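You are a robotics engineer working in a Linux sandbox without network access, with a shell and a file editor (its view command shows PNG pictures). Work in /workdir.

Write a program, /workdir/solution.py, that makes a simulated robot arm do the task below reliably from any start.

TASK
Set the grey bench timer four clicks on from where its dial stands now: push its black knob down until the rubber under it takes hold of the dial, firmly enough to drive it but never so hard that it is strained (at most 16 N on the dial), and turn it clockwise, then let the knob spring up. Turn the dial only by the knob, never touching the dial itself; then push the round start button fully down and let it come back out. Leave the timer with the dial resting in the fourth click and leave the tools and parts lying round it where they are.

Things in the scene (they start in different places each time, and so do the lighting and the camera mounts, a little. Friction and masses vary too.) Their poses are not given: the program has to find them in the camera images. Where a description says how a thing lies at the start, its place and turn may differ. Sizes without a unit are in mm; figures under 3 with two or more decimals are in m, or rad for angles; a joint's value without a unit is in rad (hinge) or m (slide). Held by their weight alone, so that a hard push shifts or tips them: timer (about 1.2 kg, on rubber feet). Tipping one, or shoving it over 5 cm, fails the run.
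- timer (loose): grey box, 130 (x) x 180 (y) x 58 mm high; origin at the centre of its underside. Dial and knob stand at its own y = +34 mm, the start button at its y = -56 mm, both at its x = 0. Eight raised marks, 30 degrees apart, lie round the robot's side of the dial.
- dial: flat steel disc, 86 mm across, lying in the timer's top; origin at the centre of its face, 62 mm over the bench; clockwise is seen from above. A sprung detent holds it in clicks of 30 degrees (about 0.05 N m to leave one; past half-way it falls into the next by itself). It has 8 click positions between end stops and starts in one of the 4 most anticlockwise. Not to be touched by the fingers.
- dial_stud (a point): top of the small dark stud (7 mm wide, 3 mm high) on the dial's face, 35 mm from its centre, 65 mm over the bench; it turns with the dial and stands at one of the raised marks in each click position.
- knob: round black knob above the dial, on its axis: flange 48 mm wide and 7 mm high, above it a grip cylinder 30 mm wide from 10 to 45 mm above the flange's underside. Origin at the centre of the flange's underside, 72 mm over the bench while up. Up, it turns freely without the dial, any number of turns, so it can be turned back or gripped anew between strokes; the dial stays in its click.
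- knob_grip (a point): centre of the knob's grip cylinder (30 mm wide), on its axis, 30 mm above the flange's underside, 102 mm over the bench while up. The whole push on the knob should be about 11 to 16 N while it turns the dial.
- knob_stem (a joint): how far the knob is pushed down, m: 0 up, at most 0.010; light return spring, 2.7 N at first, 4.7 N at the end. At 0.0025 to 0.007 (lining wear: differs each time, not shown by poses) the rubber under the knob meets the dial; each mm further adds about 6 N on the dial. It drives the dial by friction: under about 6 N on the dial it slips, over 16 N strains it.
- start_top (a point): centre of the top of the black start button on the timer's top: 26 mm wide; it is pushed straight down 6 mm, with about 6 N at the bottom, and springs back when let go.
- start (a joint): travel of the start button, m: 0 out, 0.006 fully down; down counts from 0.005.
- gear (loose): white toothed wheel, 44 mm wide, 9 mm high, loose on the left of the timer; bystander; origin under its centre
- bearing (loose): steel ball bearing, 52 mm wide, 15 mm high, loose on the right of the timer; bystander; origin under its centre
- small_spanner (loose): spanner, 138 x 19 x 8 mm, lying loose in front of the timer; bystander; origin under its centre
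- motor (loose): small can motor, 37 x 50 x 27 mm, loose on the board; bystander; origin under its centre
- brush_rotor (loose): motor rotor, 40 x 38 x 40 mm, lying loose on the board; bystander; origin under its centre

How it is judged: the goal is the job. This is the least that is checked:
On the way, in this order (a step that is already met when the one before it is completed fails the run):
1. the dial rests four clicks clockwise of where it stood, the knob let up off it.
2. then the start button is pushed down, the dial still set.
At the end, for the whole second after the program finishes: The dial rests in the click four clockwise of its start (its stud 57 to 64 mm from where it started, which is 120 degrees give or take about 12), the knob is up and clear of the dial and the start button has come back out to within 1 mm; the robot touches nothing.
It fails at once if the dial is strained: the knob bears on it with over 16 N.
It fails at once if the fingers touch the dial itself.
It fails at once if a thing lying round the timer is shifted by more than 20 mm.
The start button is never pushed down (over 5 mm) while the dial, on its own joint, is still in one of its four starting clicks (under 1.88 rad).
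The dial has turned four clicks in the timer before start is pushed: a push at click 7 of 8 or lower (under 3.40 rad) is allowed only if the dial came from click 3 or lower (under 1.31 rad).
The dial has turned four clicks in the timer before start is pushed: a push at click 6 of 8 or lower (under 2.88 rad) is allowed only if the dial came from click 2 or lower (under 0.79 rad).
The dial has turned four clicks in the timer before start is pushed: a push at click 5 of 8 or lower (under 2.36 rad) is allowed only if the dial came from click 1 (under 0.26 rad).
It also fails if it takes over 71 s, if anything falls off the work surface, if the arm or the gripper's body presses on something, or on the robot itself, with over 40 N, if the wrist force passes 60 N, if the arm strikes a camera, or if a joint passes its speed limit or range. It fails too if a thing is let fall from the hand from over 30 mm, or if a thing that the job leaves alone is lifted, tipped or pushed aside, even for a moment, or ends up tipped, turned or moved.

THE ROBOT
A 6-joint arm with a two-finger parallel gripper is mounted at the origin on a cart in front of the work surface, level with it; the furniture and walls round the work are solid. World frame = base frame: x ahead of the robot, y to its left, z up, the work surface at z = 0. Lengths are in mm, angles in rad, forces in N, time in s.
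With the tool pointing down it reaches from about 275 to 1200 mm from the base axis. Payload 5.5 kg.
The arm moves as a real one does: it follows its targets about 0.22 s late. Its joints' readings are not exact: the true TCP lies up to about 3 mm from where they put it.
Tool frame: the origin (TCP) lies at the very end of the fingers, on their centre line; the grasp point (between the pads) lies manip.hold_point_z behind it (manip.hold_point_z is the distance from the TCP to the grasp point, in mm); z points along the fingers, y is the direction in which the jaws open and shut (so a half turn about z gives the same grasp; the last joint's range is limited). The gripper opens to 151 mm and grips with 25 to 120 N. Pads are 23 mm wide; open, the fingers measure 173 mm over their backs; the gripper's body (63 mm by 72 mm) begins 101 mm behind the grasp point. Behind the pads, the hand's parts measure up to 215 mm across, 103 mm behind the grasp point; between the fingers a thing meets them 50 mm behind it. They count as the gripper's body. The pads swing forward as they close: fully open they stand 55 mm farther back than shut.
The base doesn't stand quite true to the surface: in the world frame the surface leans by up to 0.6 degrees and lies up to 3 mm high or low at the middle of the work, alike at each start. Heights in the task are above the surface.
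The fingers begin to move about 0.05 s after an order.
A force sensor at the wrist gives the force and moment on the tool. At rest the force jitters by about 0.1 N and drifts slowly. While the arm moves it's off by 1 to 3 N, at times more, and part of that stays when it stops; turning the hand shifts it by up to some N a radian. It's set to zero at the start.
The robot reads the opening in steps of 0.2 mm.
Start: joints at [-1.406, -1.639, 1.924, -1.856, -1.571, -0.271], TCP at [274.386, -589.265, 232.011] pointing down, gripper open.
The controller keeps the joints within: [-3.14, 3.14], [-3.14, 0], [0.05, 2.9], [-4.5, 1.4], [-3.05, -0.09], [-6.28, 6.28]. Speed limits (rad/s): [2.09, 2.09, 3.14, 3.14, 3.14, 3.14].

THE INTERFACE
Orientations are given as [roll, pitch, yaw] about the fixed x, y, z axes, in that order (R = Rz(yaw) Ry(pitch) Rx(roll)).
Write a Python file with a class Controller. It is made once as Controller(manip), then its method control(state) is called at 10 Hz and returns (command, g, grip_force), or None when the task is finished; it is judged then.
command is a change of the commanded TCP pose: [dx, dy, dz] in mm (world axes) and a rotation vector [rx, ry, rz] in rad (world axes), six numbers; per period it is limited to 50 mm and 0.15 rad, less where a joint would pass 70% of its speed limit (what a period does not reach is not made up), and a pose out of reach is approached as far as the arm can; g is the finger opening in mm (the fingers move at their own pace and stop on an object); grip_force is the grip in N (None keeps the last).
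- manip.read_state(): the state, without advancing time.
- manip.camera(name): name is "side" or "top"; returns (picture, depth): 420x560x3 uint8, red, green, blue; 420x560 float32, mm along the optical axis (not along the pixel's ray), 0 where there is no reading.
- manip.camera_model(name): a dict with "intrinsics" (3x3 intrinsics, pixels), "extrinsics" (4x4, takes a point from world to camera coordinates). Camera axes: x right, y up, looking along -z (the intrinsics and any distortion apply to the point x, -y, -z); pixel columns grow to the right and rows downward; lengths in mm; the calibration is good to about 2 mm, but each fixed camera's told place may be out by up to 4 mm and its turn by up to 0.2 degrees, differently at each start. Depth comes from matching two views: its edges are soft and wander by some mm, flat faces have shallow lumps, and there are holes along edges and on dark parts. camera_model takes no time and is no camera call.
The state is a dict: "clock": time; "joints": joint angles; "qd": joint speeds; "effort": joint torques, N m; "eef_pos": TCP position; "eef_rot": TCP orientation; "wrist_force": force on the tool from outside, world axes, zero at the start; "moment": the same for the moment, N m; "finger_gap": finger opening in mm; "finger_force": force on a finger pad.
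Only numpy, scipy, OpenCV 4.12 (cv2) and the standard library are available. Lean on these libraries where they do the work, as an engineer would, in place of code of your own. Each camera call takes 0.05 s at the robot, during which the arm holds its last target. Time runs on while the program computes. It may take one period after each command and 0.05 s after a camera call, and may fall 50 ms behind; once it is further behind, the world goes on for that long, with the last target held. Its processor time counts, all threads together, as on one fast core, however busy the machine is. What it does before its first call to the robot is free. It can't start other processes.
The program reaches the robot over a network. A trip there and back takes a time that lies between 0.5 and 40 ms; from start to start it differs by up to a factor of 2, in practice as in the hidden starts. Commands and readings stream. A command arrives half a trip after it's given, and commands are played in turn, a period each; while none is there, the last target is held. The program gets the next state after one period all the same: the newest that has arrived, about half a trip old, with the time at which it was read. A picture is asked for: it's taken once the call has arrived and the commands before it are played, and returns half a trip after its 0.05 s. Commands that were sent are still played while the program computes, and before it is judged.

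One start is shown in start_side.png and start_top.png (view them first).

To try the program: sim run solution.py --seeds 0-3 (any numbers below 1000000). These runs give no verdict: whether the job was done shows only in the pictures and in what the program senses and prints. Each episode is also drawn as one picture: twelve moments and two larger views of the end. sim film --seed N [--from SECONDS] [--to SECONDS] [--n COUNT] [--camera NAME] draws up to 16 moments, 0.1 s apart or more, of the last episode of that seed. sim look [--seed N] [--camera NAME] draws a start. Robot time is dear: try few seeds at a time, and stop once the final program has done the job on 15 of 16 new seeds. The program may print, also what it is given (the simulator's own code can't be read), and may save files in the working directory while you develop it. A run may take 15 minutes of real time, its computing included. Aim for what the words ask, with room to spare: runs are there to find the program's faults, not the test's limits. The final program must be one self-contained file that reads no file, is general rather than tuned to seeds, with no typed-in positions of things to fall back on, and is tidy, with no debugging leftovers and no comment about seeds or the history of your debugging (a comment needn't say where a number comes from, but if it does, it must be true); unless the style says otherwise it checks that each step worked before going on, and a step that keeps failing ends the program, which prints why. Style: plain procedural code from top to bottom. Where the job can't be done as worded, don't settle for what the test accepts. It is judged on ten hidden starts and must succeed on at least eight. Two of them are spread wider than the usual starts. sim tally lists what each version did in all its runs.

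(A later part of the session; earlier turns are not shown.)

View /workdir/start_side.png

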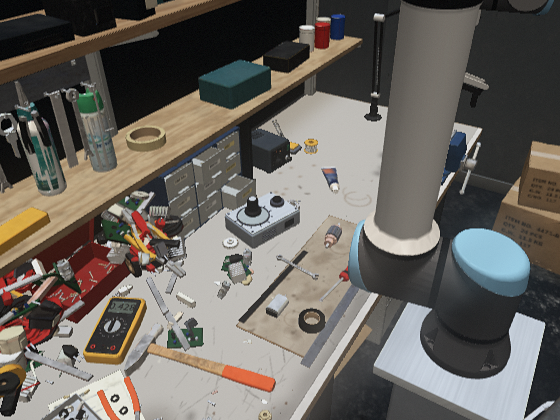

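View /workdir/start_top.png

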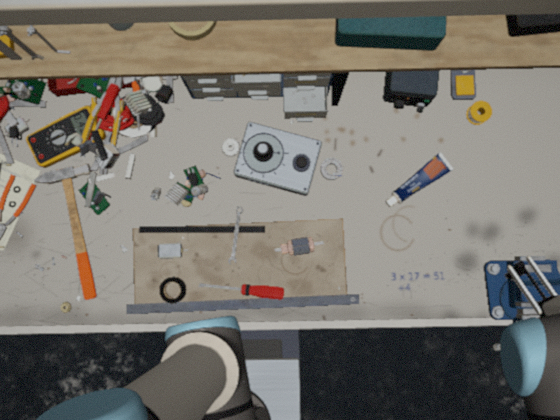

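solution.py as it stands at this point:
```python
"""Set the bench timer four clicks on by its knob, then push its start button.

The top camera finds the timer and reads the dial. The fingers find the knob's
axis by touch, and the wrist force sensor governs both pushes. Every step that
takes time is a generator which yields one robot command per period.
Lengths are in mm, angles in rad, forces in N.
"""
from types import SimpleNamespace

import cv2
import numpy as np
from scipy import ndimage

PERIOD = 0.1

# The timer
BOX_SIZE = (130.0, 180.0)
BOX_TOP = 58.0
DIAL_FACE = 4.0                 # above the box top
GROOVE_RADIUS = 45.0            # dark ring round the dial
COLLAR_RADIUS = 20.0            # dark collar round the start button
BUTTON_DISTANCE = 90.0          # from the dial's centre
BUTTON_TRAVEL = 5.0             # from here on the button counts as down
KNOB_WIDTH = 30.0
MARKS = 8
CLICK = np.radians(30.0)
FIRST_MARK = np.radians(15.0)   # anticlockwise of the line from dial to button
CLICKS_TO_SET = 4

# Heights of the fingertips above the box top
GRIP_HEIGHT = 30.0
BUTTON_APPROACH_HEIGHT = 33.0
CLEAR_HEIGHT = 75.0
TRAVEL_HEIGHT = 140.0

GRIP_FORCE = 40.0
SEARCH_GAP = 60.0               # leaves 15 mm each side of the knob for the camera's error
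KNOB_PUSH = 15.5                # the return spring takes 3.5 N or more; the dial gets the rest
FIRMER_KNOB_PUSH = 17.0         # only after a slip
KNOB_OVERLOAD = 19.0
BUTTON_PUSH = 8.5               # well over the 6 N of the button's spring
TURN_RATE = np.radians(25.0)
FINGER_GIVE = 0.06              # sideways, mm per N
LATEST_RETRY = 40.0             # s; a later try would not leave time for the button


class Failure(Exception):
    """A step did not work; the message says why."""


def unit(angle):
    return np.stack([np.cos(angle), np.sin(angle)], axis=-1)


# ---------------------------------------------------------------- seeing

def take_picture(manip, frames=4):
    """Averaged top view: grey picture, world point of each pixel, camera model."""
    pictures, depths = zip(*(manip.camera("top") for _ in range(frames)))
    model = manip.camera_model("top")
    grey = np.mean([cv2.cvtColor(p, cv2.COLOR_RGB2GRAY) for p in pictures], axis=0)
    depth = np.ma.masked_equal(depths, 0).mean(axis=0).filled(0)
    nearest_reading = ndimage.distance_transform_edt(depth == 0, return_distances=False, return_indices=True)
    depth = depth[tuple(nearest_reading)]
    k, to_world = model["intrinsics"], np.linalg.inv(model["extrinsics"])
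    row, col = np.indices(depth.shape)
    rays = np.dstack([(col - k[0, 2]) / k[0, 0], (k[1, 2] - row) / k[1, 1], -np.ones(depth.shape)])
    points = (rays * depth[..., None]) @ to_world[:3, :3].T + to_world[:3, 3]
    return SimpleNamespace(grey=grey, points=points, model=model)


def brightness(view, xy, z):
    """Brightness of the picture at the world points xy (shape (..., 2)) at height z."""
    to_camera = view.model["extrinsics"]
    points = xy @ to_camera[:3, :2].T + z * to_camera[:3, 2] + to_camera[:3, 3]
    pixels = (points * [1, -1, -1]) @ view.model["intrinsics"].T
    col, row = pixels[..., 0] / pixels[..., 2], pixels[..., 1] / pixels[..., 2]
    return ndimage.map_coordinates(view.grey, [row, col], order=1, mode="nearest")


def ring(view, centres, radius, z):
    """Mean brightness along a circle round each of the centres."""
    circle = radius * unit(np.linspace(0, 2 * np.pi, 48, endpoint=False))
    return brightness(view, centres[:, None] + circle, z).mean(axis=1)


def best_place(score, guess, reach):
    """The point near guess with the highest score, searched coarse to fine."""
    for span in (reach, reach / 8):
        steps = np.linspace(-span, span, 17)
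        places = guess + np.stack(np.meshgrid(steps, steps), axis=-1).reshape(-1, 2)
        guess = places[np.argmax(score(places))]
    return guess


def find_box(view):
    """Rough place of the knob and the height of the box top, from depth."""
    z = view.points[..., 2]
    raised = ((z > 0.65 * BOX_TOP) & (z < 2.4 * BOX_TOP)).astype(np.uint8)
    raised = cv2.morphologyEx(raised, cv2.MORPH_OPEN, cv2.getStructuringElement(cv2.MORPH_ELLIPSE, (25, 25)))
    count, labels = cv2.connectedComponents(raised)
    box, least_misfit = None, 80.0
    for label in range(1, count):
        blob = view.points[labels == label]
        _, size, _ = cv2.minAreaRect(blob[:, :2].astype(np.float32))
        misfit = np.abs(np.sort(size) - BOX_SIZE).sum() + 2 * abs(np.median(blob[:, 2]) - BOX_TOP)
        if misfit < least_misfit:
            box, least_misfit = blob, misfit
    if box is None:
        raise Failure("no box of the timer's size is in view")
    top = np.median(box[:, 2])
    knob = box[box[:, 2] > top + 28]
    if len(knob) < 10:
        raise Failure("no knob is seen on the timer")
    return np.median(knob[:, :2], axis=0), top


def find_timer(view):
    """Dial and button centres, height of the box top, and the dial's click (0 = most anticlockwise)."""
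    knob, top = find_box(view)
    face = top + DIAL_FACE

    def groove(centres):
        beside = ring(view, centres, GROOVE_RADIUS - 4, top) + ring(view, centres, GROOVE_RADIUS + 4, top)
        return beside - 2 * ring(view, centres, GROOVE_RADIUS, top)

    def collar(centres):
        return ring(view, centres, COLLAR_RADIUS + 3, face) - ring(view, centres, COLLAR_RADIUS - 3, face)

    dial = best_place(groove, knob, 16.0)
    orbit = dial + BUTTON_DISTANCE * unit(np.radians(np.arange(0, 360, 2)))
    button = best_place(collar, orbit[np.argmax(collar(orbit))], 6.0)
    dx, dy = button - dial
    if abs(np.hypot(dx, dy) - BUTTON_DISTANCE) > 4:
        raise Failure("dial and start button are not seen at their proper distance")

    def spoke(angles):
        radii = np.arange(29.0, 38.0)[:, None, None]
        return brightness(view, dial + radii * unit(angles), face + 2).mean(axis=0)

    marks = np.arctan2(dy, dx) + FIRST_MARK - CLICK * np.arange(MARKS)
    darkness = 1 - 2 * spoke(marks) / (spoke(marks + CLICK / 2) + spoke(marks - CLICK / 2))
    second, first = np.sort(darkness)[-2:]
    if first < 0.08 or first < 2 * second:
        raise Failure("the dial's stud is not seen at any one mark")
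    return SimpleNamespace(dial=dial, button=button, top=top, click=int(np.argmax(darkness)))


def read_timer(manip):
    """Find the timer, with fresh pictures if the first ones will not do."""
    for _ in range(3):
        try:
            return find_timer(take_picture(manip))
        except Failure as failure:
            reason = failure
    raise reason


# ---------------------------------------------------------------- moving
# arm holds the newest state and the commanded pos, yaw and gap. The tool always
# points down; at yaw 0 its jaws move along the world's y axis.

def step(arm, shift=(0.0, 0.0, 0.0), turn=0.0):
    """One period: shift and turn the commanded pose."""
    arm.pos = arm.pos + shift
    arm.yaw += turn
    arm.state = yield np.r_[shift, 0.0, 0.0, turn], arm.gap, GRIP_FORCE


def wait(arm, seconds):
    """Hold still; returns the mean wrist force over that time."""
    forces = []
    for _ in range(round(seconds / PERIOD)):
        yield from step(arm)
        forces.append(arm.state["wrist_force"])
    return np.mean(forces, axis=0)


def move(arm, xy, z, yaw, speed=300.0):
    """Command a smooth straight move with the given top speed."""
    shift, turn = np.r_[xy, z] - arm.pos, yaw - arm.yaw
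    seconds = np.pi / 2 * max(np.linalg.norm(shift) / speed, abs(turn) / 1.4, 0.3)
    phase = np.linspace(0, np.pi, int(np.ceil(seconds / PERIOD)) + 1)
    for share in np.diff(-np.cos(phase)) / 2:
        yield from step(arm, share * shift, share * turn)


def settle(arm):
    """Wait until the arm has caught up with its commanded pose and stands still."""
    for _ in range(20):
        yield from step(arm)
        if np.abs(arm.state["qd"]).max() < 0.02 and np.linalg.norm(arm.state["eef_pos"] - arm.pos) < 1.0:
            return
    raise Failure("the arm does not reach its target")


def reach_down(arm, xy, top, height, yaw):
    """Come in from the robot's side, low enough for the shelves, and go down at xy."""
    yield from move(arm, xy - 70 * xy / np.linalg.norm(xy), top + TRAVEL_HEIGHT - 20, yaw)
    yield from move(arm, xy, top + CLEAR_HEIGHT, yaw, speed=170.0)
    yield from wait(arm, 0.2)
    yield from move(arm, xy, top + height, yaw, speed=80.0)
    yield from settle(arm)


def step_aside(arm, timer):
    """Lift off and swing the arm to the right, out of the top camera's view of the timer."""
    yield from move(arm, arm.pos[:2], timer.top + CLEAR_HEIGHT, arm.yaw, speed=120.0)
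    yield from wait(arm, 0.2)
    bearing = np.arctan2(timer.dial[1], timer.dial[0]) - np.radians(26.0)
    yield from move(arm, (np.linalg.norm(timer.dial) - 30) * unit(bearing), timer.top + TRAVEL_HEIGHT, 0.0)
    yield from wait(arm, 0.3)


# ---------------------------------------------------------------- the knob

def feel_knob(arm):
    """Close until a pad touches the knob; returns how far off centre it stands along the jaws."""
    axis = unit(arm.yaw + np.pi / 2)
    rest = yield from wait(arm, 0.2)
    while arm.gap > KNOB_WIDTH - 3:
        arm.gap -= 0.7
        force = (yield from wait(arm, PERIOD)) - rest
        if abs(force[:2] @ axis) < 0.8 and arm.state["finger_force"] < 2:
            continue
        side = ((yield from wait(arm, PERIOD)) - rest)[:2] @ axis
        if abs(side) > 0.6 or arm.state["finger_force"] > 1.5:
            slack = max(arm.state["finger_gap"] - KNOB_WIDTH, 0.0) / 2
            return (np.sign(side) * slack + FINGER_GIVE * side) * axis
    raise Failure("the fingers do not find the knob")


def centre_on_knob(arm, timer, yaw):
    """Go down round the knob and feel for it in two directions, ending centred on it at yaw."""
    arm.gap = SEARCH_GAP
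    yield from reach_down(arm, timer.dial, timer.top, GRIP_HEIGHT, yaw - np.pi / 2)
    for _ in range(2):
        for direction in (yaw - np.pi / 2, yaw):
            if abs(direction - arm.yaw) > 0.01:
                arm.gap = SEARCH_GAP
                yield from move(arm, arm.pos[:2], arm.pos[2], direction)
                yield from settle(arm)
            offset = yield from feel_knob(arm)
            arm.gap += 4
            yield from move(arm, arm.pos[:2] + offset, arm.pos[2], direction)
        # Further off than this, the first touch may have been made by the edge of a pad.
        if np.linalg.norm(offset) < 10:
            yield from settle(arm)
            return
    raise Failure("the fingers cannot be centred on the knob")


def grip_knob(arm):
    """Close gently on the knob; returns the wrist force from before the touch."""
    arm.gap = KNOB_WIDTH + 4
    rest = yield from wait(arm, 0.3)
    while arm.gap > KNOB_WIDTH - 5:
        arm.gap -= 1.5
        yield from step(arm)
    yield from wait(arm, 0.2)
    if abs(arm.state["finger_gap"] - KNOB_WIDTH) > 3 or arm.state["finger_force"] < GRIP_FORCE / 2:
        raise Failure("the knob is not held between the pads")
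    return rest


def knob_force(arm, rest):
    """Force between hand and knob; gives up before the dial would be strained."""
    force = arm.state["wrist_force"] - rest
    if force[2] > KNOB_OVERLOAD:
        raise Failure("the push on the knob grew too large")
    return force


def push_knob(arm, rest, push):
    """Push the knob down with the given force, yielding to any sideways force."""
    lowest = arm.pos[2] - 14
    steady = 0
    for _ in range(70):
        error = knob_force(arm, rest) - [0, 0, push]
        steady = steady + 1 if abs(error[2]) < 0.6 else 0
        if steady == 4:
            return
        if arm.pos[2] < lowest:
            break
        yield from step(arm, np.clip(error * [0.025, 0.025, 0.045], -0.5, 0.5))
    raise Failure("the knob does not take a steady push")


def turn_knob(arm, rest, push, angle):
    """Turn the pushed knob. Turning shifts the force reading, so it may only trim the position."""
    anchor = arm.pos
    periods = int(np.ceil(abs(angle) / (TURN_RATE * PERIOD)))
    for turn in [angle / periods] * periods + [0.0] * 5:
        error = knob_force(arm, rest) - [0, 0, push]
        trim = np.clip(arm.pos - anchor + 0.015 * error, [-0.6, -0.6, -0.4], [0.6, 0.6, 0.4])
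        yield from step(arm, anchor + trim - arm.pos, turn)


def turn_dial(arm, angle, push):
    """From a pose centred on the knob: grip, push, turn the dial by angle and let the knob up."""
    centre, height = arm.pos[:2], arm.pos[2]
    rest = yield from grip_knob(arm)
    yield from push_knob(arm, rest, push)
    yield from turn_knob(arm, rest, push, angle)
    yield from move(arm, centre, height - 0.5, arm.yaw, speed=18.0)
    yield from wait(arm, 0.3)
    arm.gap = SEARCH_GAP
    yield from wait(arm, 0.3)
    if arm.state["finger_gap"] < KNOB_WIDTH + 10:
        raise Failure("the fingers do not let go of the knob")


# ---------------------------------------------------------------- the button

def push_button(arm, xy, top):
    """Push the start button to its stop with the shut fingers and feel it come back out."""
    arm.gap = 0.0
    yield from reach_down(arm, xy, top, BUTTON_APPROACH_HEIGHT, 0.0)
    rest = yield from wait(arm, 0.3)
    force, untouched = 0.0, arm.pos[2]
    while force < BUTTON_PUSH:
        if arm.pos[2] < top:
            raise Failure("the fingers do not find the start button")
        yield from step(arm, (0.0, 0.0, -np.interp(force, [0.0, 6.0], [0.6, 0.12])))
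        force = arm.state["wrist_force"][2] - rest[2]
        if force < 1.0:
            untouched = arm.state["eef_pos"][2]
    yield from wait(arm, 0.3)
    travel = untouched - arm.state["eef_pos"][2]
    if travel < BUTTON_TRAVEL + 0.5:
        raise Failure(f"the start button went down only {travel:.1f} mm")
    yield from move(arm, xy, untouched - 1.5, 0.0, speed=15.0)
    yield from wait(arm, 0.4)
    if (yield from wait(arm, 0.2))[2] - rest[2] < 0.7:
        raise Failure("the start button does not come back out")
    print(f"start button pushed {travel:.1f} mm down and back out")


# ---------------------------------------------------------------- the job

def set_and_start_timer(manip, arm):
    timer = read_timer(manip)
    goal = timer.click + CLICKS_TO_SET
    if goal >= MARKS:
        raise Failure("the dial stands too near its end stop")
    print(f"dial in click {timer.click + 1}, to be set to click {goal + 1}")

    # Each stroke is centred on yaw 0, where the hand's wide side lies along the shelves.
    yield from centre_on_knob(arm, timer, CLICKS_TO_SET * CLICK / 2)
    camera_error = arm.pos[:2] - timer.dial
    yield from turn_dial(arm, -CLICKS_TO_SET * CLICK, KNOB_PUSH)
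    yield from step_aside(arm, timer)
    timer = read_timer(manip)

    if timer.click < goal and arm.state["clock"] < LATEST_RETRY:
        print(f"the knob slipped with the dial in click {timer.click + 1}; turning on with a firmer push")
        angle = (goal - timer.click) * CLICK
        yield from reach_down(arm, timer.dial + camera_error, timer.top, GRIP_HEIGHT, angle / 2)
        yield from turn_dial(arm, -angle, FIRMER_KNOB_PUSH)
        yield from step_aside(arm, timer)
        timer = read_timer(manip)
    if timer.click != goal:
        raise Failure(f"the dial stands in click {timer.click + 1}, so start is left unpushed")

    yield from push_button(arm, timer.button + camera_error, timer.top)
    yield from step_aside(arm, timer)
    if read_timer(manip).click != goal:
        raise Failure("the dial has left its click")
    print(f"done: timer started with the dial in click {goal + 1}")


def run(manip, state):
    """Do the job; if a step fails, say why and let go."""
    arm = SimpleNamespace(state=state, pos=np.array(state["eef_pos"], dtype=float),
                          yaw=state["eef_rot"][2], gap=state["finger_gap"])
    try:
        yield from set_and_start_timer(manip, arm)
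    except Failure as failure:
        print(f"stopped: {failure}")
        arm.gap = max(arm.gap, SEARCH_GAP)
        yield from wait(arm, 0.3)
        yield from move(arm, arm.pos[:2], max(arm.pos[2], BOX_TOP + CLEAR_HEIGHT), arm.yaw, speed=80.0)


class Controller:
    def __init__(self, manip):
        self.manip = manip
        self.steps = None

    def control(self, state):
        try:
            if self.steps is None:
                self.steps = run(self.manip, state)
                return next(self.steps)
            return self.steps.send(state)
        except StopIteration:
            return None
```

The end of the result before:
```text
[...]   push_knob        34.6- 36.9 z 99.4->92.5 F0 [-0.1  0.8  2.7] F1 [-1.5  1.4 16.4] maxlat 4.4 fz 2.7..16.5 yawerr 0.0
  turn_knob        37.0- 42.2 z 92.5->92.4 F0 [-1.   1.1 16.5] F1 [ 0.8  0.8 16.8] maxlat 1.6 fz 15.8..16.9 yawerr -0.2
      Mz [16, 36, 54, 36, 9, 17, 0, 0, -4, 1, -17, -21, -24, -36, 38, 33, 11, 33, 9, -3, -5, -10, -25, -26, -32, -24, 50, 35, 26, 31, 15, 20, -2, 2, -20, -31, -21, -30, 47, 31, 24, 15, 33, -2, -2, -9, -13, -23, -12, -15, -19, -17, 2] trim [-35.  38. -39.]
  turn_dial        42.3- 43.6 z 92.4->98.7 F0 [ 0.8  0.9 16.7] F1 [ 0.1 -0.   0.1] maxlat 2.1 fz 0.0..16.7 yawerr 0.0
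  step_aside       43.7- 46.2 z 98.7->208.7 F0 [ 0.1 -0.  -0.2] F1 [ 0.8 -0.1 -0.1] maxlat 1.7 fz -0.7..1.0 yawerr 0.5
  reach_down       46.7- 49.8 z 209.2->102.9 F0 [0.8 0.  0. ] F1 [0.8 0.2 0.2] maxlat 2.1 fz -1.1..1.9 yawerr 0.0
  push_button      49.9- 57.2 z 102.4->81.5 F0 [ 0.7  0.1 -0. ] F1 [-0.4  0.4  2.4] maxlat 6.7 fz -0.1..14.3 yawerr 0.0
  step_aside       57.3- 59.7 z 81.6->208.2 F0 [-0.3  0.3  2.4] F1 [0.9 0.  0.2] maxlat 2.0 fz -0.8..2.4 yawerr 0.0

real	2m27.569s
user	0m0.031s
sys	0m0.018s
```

```bash
cd /workdir; python3 - <<'E'
s=open('solution.py').read()
s=s.replace('''    return SimpleNamespace(dial=dial, button=button, top=top, click=int(np.argmax(darkness)))
''','''    # The measured and the nominal height can each be some mm out, so the arm goes by their mean.
    return SimpleNamespace(dial=dial, button=button, top=(top + BOX_TOP) / 2, click=int(np.argmax(darkness)))
''')
s=s.replace('''    yield from wait(arm, 0.3)
    arm.gap = SEARCH_GAP
    yield from wait(arm, 0.3)
''','''    yield from wait(arm, 0.4)
    if knob_force(arm, rest)[2] > KNOB_RELEASED:
        raise Failure("the knob does not come up off the dial")
    arm.gap = SEARCH_GAP
    yield from wait(arm, 0.3)
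''')
s=s.replace("KNOB_OVERLOAD = 19.0\n","KNOB_OVERLOAD = 19.0\nKNOB_RELEASED = 7.0             # the return spring alone, plus the sensor's error\n")
s=s.replace("LATEST_RETRY = 40.0 ","LATEST_RETRY = 38.0 ")
s=s.replace('''    print(f"start button pushed {travel:.1f} mm down and back out")
''','''    print("start button pushed to its stop and back out")
''')
s=s.replace('''    yield from push_button(arm, timer.button''','''    yield from push_button(arm, timer.button''')
s=s.replace('''    timer = read_timer(manip)
    goal =''','''    first = timer = read_timer(manip)
    goal =''')
s=s.replace('''    if read_timer(manip).click != goal:
        raise Failure("the dial has left its click")
    print(f"done: timer started with the dial in click {goal + 1}")
''','''    timer = read_timer(manip)
    if timer.click != goal:
        raise Failure("the dial has left its click")
    print(f"done: dial in click {goal + 1}, timer shifted {np.linalg.norm(timer.dial - first.dial):.1f} mm")
''')
open('solution.py','w').write(s)
E
cat solution.py; time sim run solution.py --seeds 100-107
```

```text
"""Set the bench timer four clicks on by its knob, then push its start button.

The top camera finds the timer and reads the dial. The fingers find the knob's
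axis by touch, and the wrist force sensor governs both pushes. Every step that
takes time is a generator which yields one robot command per period.
Lengths are in mm, angles in rad, forces in N.
"""
from types import SimpleNamespace

import cv2
import numpy as np
from scipy import ndimage

PERIOD = 0.1

# The timer
BOX_SIZE = (130.0, 180.0)
BOX_TOP = 58.0
DIAL_FACE = 4.0                 # above the box top
GROOVE_RADIUS = 45.0            # dark ring round the dial
COLLAR_RADIUS = 20.0            # dark collar round the start button
BUTTON_DISTANCE = 90.0          # from the dial's centre
BUTTON_TRAVEL = 5.0             # from here on the button counts as down
KNOB_WIDTH = 30.0
MARKS = 8
CLICK = np.radians(30.0)
FIRST_MARK = np.radians(15.0)   # anticlockwise of the line from dial to button
CLICKS_TO_SET = 4

# Heights of the fingertips above the box top
GRIP_HEIGHT = 30.0
BUTTON_APPROACH_HEIGHT = 33.0
CLEAR_HEIGHT = 75.0
TRAVEL_HEIGHT = 140.0

GRIP_FORCE = 40.0
SEARCH_GAP = 60.0               # leaves 15 mm each side of the knob for the camera's error
KNOB_PUSH = 15.5                # the return spring takes 3.5 N or more; the dial gets the rest
FIRMER_KNOB_PUSH = 17.0         # only after a slip
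KNOB_OVERLOAD = 19.0
KNOB_RELEASED = 7.0             # the return spring alone, plus the sensor's error
BUTTON_PUSH = 8.5               # well over the 6 N of the button's spring
TURN_RATE = np.radians(25.0)
FINGER_GIVE = 0.06              # sideways, mm per N
LATEST_RETRY = 38.0             # s; a later try would not leave time for the button


class Failure(Exception):
    """A step did not work; the message says why."""


def unit(angle):
    return np.stack([np.cos(angle), np.sin(angle)], axis=-1)


# ---------------------------------------------------------------- seeing

def take_picture(manip, frames=4):
    """Averaged top view: grey picture, world point of each pixel, camera model."""
    pictures, depths = zip(*(manip.camera("top") for _ in range(frames)))
    model = manip.camera_model("top")
    grey = np.mean([cv2.cvtColor(p, cv2.COLOR_RGB2GRAY) for p in pictures], axis=0)
    depth = np.ma.masked_equal(depths, 0).mean(axis=0).filled(0)
    nearest_reading = ndimage.distance_transform_edt(depth == 0, return_distances=False, return_indices=True)
    depth = depth[tuple(nearest_reading)]
    k, to_world = model["intrinsics"], np.linalg.inv(model["extrinsics"])
    row, col = np.indices(depth.shape)
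    rays = np.dstack([(col - k[0, 2]) / k[0, 0], (k[1, 2] - row) / k[1, 1], -np.ones(depth.shape)])
    points = (rays * depth[..., None]) @ to_world[:3, :3].T + to_world[:3, 3]
    return SimpleNamespace(grey=grey, points=points, model=model)


def brightness(view, xy, z):
    """Brightness of the picture at the world points xy (shape (..., 2)) at height z."""
    to_camera = view.model["extrinsics"]
    points = xy @ to_camera[:3, :2].T + z * to_camera[:3, 2] + to_camera[:3, 3]
    pixels = (points * [1, -1, -1]) @ view.model["intrinsics"].T
    col, row = pixels[..., 0] / pixels[..., 2], pixels[..., 1] / pixels[..., 2]
    return ndimage.map_coordinates(view.grey, [row, col], order=1, mode="nearest")


def ring(view, centres, radius, z):
    """Mean brightness along a circle round each of the centres."""
    circle = radius * unit(np.linspace(0, 2 * np.pi, 48, endpoint=False))
    return brightness(view, centres[:, None] + circle, z).mean(axis=1)


def best_place(score, guess, reach):
    """The point near guess with the highest score, searched coarse to fine."""
    for span in (reach, reach / 8):
        steps = np.linspace(-span, span, 17)
        places = guess + np.stack(np.meshgrid(steps, steps), axis=-1).reshape(-1, 2)
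        guess = places[np.argmax(score(places))]
    return guess


def find_box(view):
    """Rough place of the knob and the height of the box top, from depth."""
    z = view.points[..., 2]
    raised = ((z > 0.65 * BOX_TOP) & (z < 2.4 * BOX_TOP)).astype(np.uint8)
    raised = cv2.morphologyEx(raised, cv2.MORPH_OPEN, cv2.getStructuringElement(cv2.MORPH_ELLIPSE, (25, 25)))
    count, labels = cv2.connectedComponents(raised)
    box, least_misfit = None, 80.0
    for label in range(1, count):
        blob = view.points[labels == label]
        _, size, _ = cv2.minAreaRect(blob[:, :2].astype(np.float32))
        misfit = np.abs(np.sort(size) - BOX_SIZE).sum() + 2 * abs(np.median(blob[:, 2]) - BOX_TOP)
        if misfit < least_misfit:
            box, least_misfit = blob, misfit
    if box is None:
        raise Failure("no box of the timer's size is in view")
    top = np.median(box[:, 2])
    knob = box[box[:, 2] > top + 28]
    if len(knob) < 10:
        raise Failure("no knob is seen on the timer")
    return np.median(knob[:, :2], axis=0), top


def find_timer(view):
    """Dial and button centres, height of the box top, and the dial's click (0 = most anticlockwise)."""
    knob, top = find_box(view)
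    face = top + DIAL_FACE

    def groove(centres):
        beside = ring(view, centres, GROOVE_RADIUS - 4, top) + ring(view, centres, GROOVE_RADIUS + 4, top)
        return beside - 2 * ring(view, centres, GROOVE_RADIUS, top)

    def collar(centres):
        return ring(view, centres, COLLAR_RADIUS + 3, face) - ring(view, centres, COLLAR_RADIUS - 3, face)

    dial = best_place(groove, knob, 16.0)
    orbit = dial + BUTTON_DISTANCE * unit(np.radians(np.arange(0, 360, 2)))
    button = best_place(collar, orbit[np.argmax(collar(orbit))], 6.0)
    dx, dy = button - dial
    if abs(np.hypot(dx, dy) - BUTTON_DISTANCE) > 4:
        raise Failure("dial and start button are not seen at their proper distance")

    def spoke(angles):
        radii = np.arange(29.0, 38.0)[:, None, None]
        return brightness(view, dial + radii * unit(angles), face + 2).mean(axis=0)

    marks = np.arctan2(dy, dx) + FIRST_MARK - CLICK * np.arange(MARKS)
    darkness = 1 - 2 * spoke(marks) / (spoke(marks + CLICK / 2) + spoke(marks - CLICK / 2))
    second, first = np.sort(darkness)[-2:]
    if first < 0.08 or first < 2 * second:
        raise Failure("the dial's stud is not seen at any one mark")
    # The measured and the nominal height can each be some mm out, so the arm goes by their mean.
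    return SimpleNamespace(dial=dial, button=button, top=(top + BOX_TOP) / 2, click=int(np.argmax(darkness)))


def read_timer(manip):
    """Find the timer, with fresh pictures if the first ones will not do."""
    for _ in range(3):
        try:
            return find_timer(take_picture(manip))
        except Failure as failure:
            reason = failure
    raise reason


# ---------------------------------------------------------------- moving
# arm holds the newest state and the commanded pos, yaw and gap. The tool always
# points down; at yaw 0 its jaws move along the world's y axis.

def step(arm, shift=(0.0, 0.0, 0.0), turn=0.0):
    """One period: shift and turn the commanded pose."""
    arm.pos = arm.pos + shift
    arm.yaw += turn
    arm.state = yield np.r_[shift, 0.0, 0.0, turn], arm.gap, GRIP_FORCE


def wait(arm, seconds):
    """Hold still; returns the mean wrist force over that time."""
    forces = []
    for _ in range(round(seconds / PERIOD)):
        yield from step(arm)
        forces.append(arm.state["wrist_force"])
    return np.mean(forces, axis=0)


def move(arm, xy, z, yaw, speed=300.0):
    """Command a smooth straight move with the given top speed."""
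    shift, turn = np.r_[xy, z] - arm.pos, yaw - arm.yaw
    seconds = np.pi / 2 * max(np.linalg.norm(shift) / speed, abs(turn) / 1.4, 0.3)
    phase = np.linspace(0, np.pi, int(np.ceil(seconds / PERIOD)) + 1)
    for share in np.diff(-np.cos(phase)) / 2:
        yield from step(arm, share * shift, share * turn)


def settle(arm):
    """Wait until the arm has caught up with its commanded pose and stands still."""
    for _ in range(20):
        yield from step(arm)
        if np.abs(arm.state["qd"]).max() < 0.02 and np.linalg.norm(arm.state["eef_pos"] - arm.pos) < 1.0:
            return
    raise Failure("the arm does not reach its target")


def reach_down(arm, xy, top, height, yaw):
    """Come in from the robot's side, low enough for the shelves, and go down at xy."""
    yield from move(arm, xy - 70 * xy / np.linalg.norm(xy), top + TRAVEL_HEIGHT - 20, yaw)
    yield from move(arm, xy, top + CLEAR_HEIGHT, yaw, speed=170.0)
    yield from wait(arm, 0.2)
    yield from move(arm, xy, top + height, yaw, speed=80.0)
    yield from settle(arm)


def step_aside(arm, timer):
    """Lift off and swing the arm to the right, out of the top camera's view of the timer."""
    yield from move(arm, arm.pos[:2], timer.top + CLEAR_HEIGHT, arm.yaw, speed=120.0)
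    yield from wait(arm, 0.2)
    bearing = np.arctan2(timer.dial[1], timer.dial[0]) - np.radians(26.0)
    yield from move(arm, (np.linalg.norm(timer.dial) - 30) * unit(bearing), timer.top + TRAVEL_HEIGHT, 0.0)
    yield from wait(arm, 0.3)


# ---------------------------------------------------------------- the knob

def feel_knob(arm):
    """Close until a pad touches the knob; returns how far off centre it stands along the jaws."""
    axis = unit(arm.yaw + np.pi / 2)
    rest = yield from wait(arm, 0.2)
    while arm.gap > KNOB_WIDTH - 3:
        arm.gap -= 0.7
        force = (yield from wait(arm, PERIOD)) - rest
        if abs(force[:2] @ axis) < 0.8 and arm.state["finger_force"] < 2:
            continue
        side = ((yield from wait(arm, PERIOD)) - rest)[:2] @ axis
        if abs(side) > 0.6 or arm.state["finger_force"] > 1.5:
            slack = max(arm.state["finger_gap"] - KNOB_WIDTH, 0.0) / 2
            return (np.sign(side) * slack + FINGER_GIVE * side) * axis
    raise Failure("the fingers do not find the knob")


def centre_on_knob(arm, timer, yaw):
    """Go down round the knob and feel for it in two directions, ending centred on it at yaw."""
    arm.gap = SEARCH_GAP
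    yield from reach_down(arm, timer.dial, timer.top, GRIP_HEIGHT, yaw - np.pi / 2)
    for _ in range(2):
        for direction in (yaw - np.pi / 2, yaw):
            if abs(direction - arm.yaw) > 0.01:
                arm.gap = SEARCH_GAP
                yield from move(arm, arm.pos[:2], arm.pos[2], direction)
                yield from settle(arm)
            offset = yield from feel_knob(arm)
            arm.gap += 4
            yield from move(arm, arm.pos[:2] + offset, arm.pos[2], direction)
        # Further off than this, the first touch may have been made by the edge of a pad.
        if np.linalg.norm(offset) < 10:
            yield from settle(arm)
            return
    raise Failure("the fingers cannot be centred on the knob")


def grip_knob(arm):
    """Close gently on the knob; returns the wrist force from before the touch."""
    arm.gap = KNOB_WIDTH + 4
    rest = yield from wait(arm, 0.3)
    while arm.gap > KNOB_WIDTH - 5:
        arm.gap -= 1.5
        yield from step(arm)
    yield from wait(arm, 0.2)
    if abs(arm.state["finger_gap"] - KNOB_WIDTH) > 3 or arm.state["finger_force"] < GRIP_FORCE / 2:
        raise Failure("the knob is not held between the pads")
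    return rest


def knob_force(arm, rest):
    """Force between hand and knob; gives up before the dial would be strained."""
    force = arm.state["wrist_force"] - rest
    if force[2] > KNOB_OVERLOAD:
        raise Failure("the push on the knob grew too large")
    return force


def push_knob(arm, rest, push):
    """Push the knob down with the given force, yielding to any sideways force."""
    lowest = arm.pos[2] - 14
    steady = 0
    for _ in range(70):
        error = knob_force(arm, rest) - [0, 0, push]
        steady = steady + 1 if abs(error[2]) < 0.6 else 0
        if steady == 4:
            return
        if arm.pos[2] < lowest:
            break
        yield from step(arm, np.clip(error * [0.025, 0.025, 0.045], -0.5, 0.5))
    raise Failure("the knob does not take a steady push")


def turn_knob(arm, rest, push, angle):
    """Turn the pushed knob. Turning shifts the force reading, so it may only trim the position."""
    anchor = arm.pos
    periods = int(np.ceil(abs(angle) / (TURN_RATE * PERIOD)))
    for turn in [angle / periods] * periods + [0.0] * 5:
        error = knob_force(arm, rest) - [0, 0, push]
        trim = np.clip(arm.pos - anchor + 0.015 * error, [-0.6, -0.6, -0.4], [0.6, 0.6, 0.4])
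        yield from step(arm, anchor + trim - arm.pos, turn)


def turn_dial(arm, angle, push):
    """From a pose centred on the knob: grip, push, turn the dial by angle and let the knob up."""
    centre, height = arm.pos[:2], arm.pos[2]
    rest = yield from grip_knob(arm)
    yield from push_knob(arm, rest, push)
    yield from turn_knob(arm, rest, push, angle)
    yield from move(arm, centre, height - 0.5, arm.yaw, speed=18.0)
    yield from wait(arm, 0.4)
    if knob_force(arm, rest)[2] > KNOB_RELEASED:
        raise Failure("the knob does not come up off the dial")
    arm.gap = SEARCH_GAP
    yield from wait(arm, 0.3)
    if arm.state["finger_gap"] < KNOB_WIDTH + 10:
        raise Failure("the fingers do not let go of the knob")


# ---------------------------------------------------------------- the button

def push_button(arm, xy, top):
    """Push the start button to its stop with the shut fingers and feel it come back out."""
    arm.gap = 0.0
    yield from reach_down(arm, xy, top, BUTTON_APPROACH_HEIGHT, 0.0)
    rest = yield from wait(arm, 0.3)
    force, untouched = 0.0, arm.pos[2]
    while force < BUTTON_PUSH:
        if arm.pos[2] < top:
            raise Failure("the fingers do not find the start button")
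        yield from step(arm, (0.0, 0.0, -np.interp(force, [0.0, 6.0], [0.6, 0.12])))
        force = arm.state["wrist_force"][2] - rest[2]
        if force < 1.0:
            untouched = arm.state["eef_pos"][2]
    yield from wait(arm, 0.3)
    travel = untouched - arm.state["eef_pos"][2]
    if travel < BUTTON_TRAVEL + 0.5:
        raise Failure(f"the start button went down only {travel:.1f} mm")
    yield from move(arm, xy, untouched - 1.5, 0.0, speed=15.0)
    yield from wait(arm, 0.4)
    if (yield from wait(arm, 0.2))[2] - rest[2] < 0.7:
        raise Failure("the start button does not come back out")
    print("start button pushed to its stop and back out")


# ---------------------------------------------------------------- the job

def set_and_start_timer(manip, arm):
    first = timer = read_timer(manip)
    goal = timer.click + CLICKS_TO_SET
    if goal >= MARKS:
        raise Failure("the dial stands too near its end stop")
    print(f"dial in click {timer.click + 1}, to be set to click {goal + 1}")

    # Each stroke is centred on yaw 0, where the hand's wide side lies along the shelves.
    yield from centre_on_knob(arm, timer, CLICKS_TO_SET * CLICK / 2)
    camera_error = arm.pos[:2] - timer.dial
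    yield from turn_dial(arm, -CLICKS_TO_SET * CLICK, KNOB_PUSH)
    yield from step_aside(arm, timer)
    timer = read_timer(manip)

    if timer.click < goal and arm.state["clock"] < LATEST_RETRY:
        print(f"the knob slipped with the dial in click {timer.click + 1}; turning on with a firmer push")
        angle = (goal - timer.click) * CLICK
        yield from reach_down(arm, timer.dial + camera_error, timer.top, GRIP_HEIGHT, angle / 2)
        yield from turn_dial(arm, -angle, FIRMER_KNOB_PUSH)
        yield from step_aside(arm, timer)
        timer = read_timer(manip)
    if timer.click != goal:
        raise Failure(f"the dial stands in click {timer.click + 1}, so start is left unpushed")

    yield from push_button(arm, timer.button + camera_error, timer.top)
    yield from step_aside(arm, timer)
    timer = read_timer(manip)
    if timer.click != goal:
        raise Failure("the dial has left its click")
    print(f"done: dial in click {goal + 1}, timer shifted {np.linalg.norm(timer.dial - first.dial):.1f} mm")


def run(manip, state):
    """Do the job; if a step fails, say why and let go."""
    arm = SimpleNamespace(state=state, pos=np.array(state["eef_pos"], dtype=float),
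                          yaw=state["eef_rot"][2], gap=state["finger_gap"])
    try:
        yield from set_and_start_timer(manip, arm)
    except Failure as failure:
        print(f"stopped: {failure}")
        arm.gap = max(arm.gap, SEARCH_GAP)
        yield from wait(arm, 0.3)
        yield from move(arm, arm.pos[:2], max(arm.pos[2], BOX_TOP + CLEAR_HEIGHT), arm.yaw, speed=80.0)


class Controller:
    def __init__(self, manip):
        self.manip = manip
        self.steps = None

    def control(self, state):
        try:
            if self.steps is None:
                self.steps = run(self.manip, state)
                return next(self.steps)
            return self.steps.send(state)
        except StopIteration:
            return None
seed 100: ran (42.23 s, 0.21 s of it while the program computed)
  peaks (forces smoothed over 0.04 s; joint_speed as a share of its limit): {'wrist_N': 15.66, 'joint_speed': 0.46}
  printed:
    dial in click 4, to be set to click 8
    start button pushed to its stop and back out
    done: dial in click 8, timer shifted 0.1 mm
seed 101: ran (43.78 s, 0.23 s of it while the program computed)
  peaks (forces smoothed over 0.04 s; joint_speed as a share of its limit): {'wrist_N': 16.38, 'joint_speed': 0.49}
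  printed:
    dial in click 2, to be set to click 6
    start button pushed to its stop and back out
    done: dial in click 6, timer shifted 0.2 mm
seed 102: ran (43.73 s, 0.21 s of it while the program computed)
  peaks (forces smoothed over 0.04 s; joint_speed as a share of its limit): {'wrist_N': 15.41, 'joint_speed': 0.48}
  printed:
    dial in click 3, to be set to click 7
    start button pushed to its stop and back out
    done: dial in click 7, timer shifted 0.3 mm
seed 103: ran (41.48 s, 0.23 s of it while the program computed)
  peaks (forces smoothed over 0.04 s; joint_speed as a share of its limit): {'wrist_N': 15.9, 'joint_speed': 0.48}
  printed:
    dial in click 4, to be set to click 8
    start button pushed to its stop and back out
    done: dial in click 8, timer shifted 0.1 mm
seed 104: ran (41.63 s, 0.1 s of it while the program computed)
  peaks (forces smoothed over 0.04 s; joint_speed as a share of its limit): {'wrist_N': 15.68, 'joint_speed': 0.49}
  printed:
    dial in click 2, to be set to click 6
    start button pushed to its stop and back out
    done: dial in click 6, timer shifted 0.1 mm
seed 105: ran (42.75 s, 0.17 s of it while the program computed)
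  peaks (forces smoothed over 0.04 s; joint_speed as a share of its limit): {'wrist_N': 16.16, 'joint_speed': 0.48}
  printed:
    dial in click 2, to be set to click 6
    start button pushed to its stop and back out
    done: dial in click 6, timer shifted 0.1 mm
seed 106: ran (42.94 s, 0.16 s of it while the program computed)
  peaks (forces smoothed over 0.04 s; joint_speed as a share of its limit): {'wrist_N': 15.43, 'joint_speed': 0.49}
  printed:
    dial in click 4, to be set to click 8
    start button pushed to its stop and back out
    done: dial in click 8, timer shifted 0.4 mm
seed 107: ran (42.86 s, 0.17 s of it while the program computed)
  peaks (forces smoothed over 0.04 s; joint_speed as a share of its limit): {'wrist_N': 15.65, 'joint_speed': 0.49}
  printed:
    dial in click 2, to be set to click 6
    start button pushed to its stop and back out
    done: dial in click 6, timer shifted 0.2 mm
seed 100 drawn, picture: /workdir/pics/film_26_100.png
seed 101 drawn, picture: /workdir/pics/film_26_101.png
seed 102 drawn, picture: /workdir/pics/film_26_102.png
seed 103 drawn, picture: /workdir/pics/film_26_103.png
seed 104 drawn, picture: /workdir/pics/film_26_104.png
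seed 105 drawn, picture: /workdir/pics/film_26_105.png
seed 106 drawn, picture: /workdir/pics/film_26_106.png
seed 107 drawn, picture: /workdir/pics/film_26_107.png
8 run

real	3m13.356s
user	0m0.023s
sys	0m0.022s
```

View /workdir/pics/film_26_101.png

```bash
cd /workdir; sim run solution.py --seeds 108-115; sim tally
```

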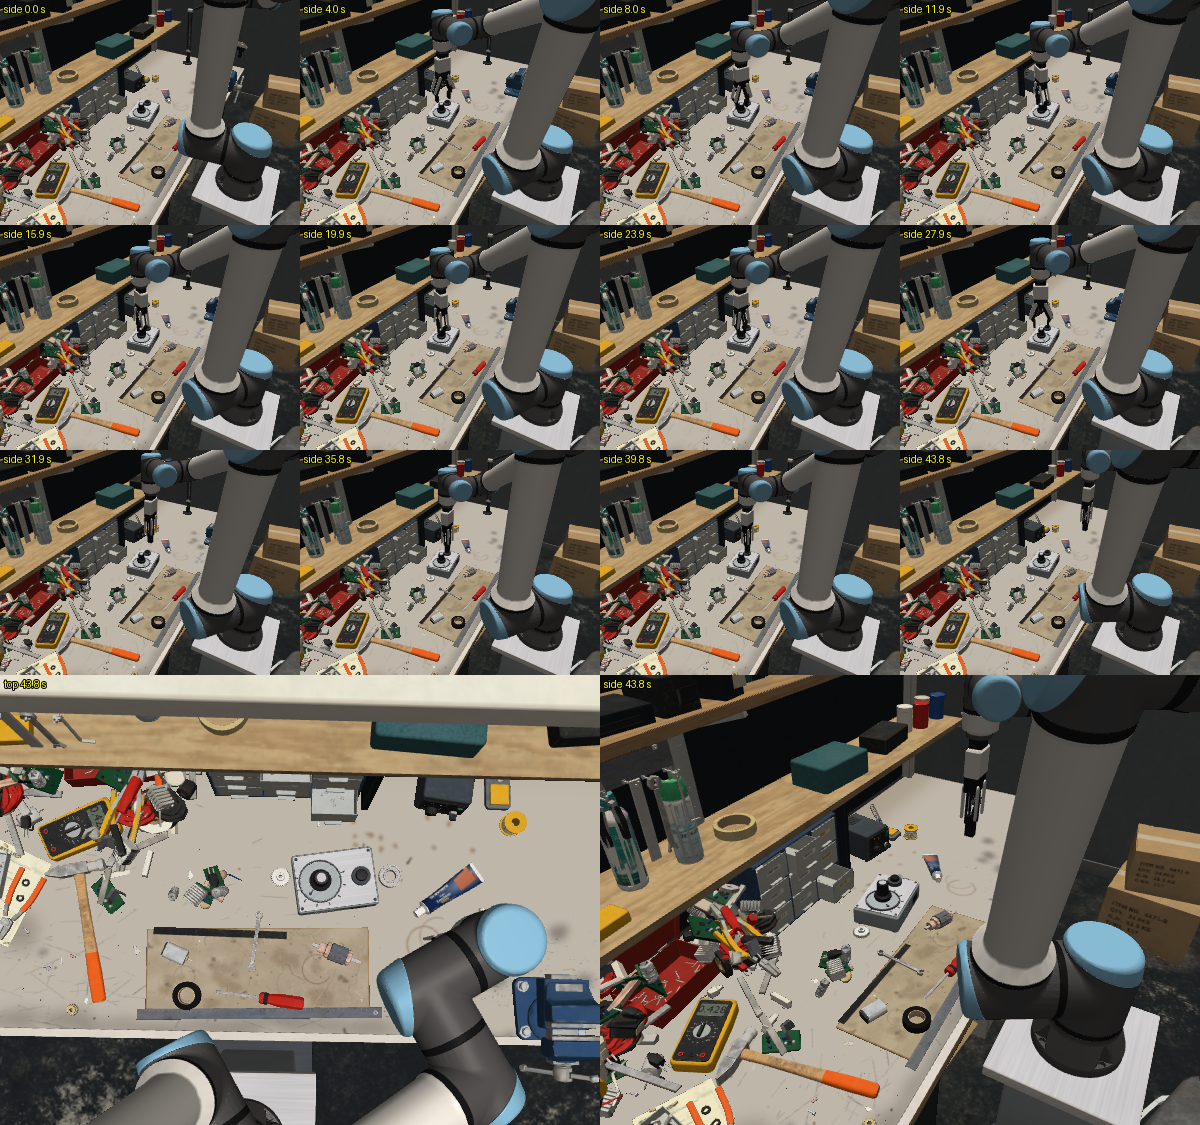

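```text
seed 108: ran (43.83 s, 0.15 s of it while the program computed)
  peaks (forces smoothed over 0.04 s; joint_speed as a share of its limit): {'wrist_N': 15.63, 'joint_speed': 0.46}
  printed:
    dial in click 2, to be set to click 6
    start button pushed to its stop and back out
    done: dial in click 6, timer shifted 0.2 mm
seed 109: ran (41.78 s, 0.14 s of it while the program computed)
  peaks (forces smoothed over 0.04 s; joint_speed as a share of its limit): {'wrist_N': 15.37, 'joint_speed': 0.46}
  printed:
    dial in click 3, to be set to click 7
    start button pushed to its stop and back out
    done: dial in click 7, timer shifted 0.1 mm
seed 110: ran (41.08 s, 0.07 s of it while the program computed)
  peaks (forces smoothed over 0.04 s; joint_speed as a share of its limit): {'wrist_N': 15.51, 'joint_speed': 0.49}
  printed:
    dial in click 2, to be set to click 6
    start button pushed to its stop and back out
    done: dial in click 6, timer shifted 0.2 mm
seed 111: ran (43.65 s, 0.05 s of it while the program computed)
  peaks (forces smoothed over 0.04 s; joint_speed as a share of its limit): {'wrist_N': 15.34, 'joint_speed': 0.46}
  printed:
    dial in click 3, to be set to click 7
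    start button pushed to its stop and back out
    done: dial in click 7, timer shifted 0.2 mm
seed 112: ran (43.97 s, 0.21 s of it while the program computed)
  peaks (forces smoothed over 0.04 s; joint_speed as a share of its limit): {'wrist_N': 15.62, 'joint_speed': 0.48}
  printed:
    dial in click 1, to be set to click 5
    start button pushed to its stop and back out
    done: dial in click 5, timer shifted 0.1 mm
seed 113: ran (43.72 s, 0.18 s of it while the program computed)
  peaks (forces smoothed over 0.04 s; joint_speed as a share of its limit): {'wrist_N': 15.41, 'joint_speed': 0.48}
  printed:
    dial in click 2, to be set to click 6
    start button pushed to its stop and back out
    done: dial in click 6, timer shifted 0.1 mm
seed 114: ran (41.79 s, 0.2 s of it while the program computed)
  peaks (forces smoothed over 0.04 s; joint_speed as a share of its limit): {'wrist_N': 15.29, 'joint_speed': 0.46}
  printed:
    dial in click 3, to be set to click 7
    start button pushed to its stop and back out
    done: dial in click 7, timer shifted 0.3 mm
seed 115: ran (42.76 s, 0.16 s of it while the program computed)
  peaks (forces smoothed over 0.04 s; joint_speed as a share of its limit): {'wrist_N': 15.47, 'joint_speed': 0.49}
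  printed:
    dial in click 1, to be set to click 5
    start button pushed to its stop and back out
    done: dial in click 5, timer shifted 0.1 mm
seed 108 drawn, picture: /workdir/pics/film_34_108.png
seed 109 drawn, picture: /workdir/pics/film_34_109.png
seed 110 drawn, picture: /workdir/pics/film_34_110.png
seed 111 drawn, picture: /workdir/pics/film_34_111.png
seed 112 drawn, picture: /workdir/pics/film_34_112.png
seed 113 drawn, picture: /workdir/pics/film_34_113.png
seed 114 drawn, picture: /workdir/pics/film_34_114.png
seed 115 drawn, picture: /workdir/pics/film_34_115.png
8 run
version 1, cap.py: 8 runs, on seeds 0-7; peak wrist force 0 N, highest fall 0 mm, largest shift of a thing to be left alone 0 mm
version 2, exp1.py: 1 runs, on seeds 0; peak wrist force 21 N, highest fall 0 mm, largest shift of a thing to be left alone 0 mm
version 3, exp2.py: 1 runs, on seeds 3; peak wrist force 16 N, highest fall 0 mm, largest shift of a thing to be left alone 0 mm
version 4, dev.py: 2 runs, on seeds 0-1; peak wrist force 16 N, highest fall 0 mm, largest shift of a thing to be left alone 0 mm
version 5, dev.py: 4 runs, on seeds 4-7; peak wrist force 16 N, highest fall 0 mm, largest shift of a thing to be left alone 0 mm
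version 6, dev.py: 2 runs, on seeds 8-9; peak wrist force 17 N, highest fall 0 mm, largest shift of a thing to be left alone 0 mm
version 7, solution.py as it stands: 16 runs, on seeds 100-115; peak wrist force 16 N, highest fall 0 mm, largest shift of a thing to be left alone 0 mm
```

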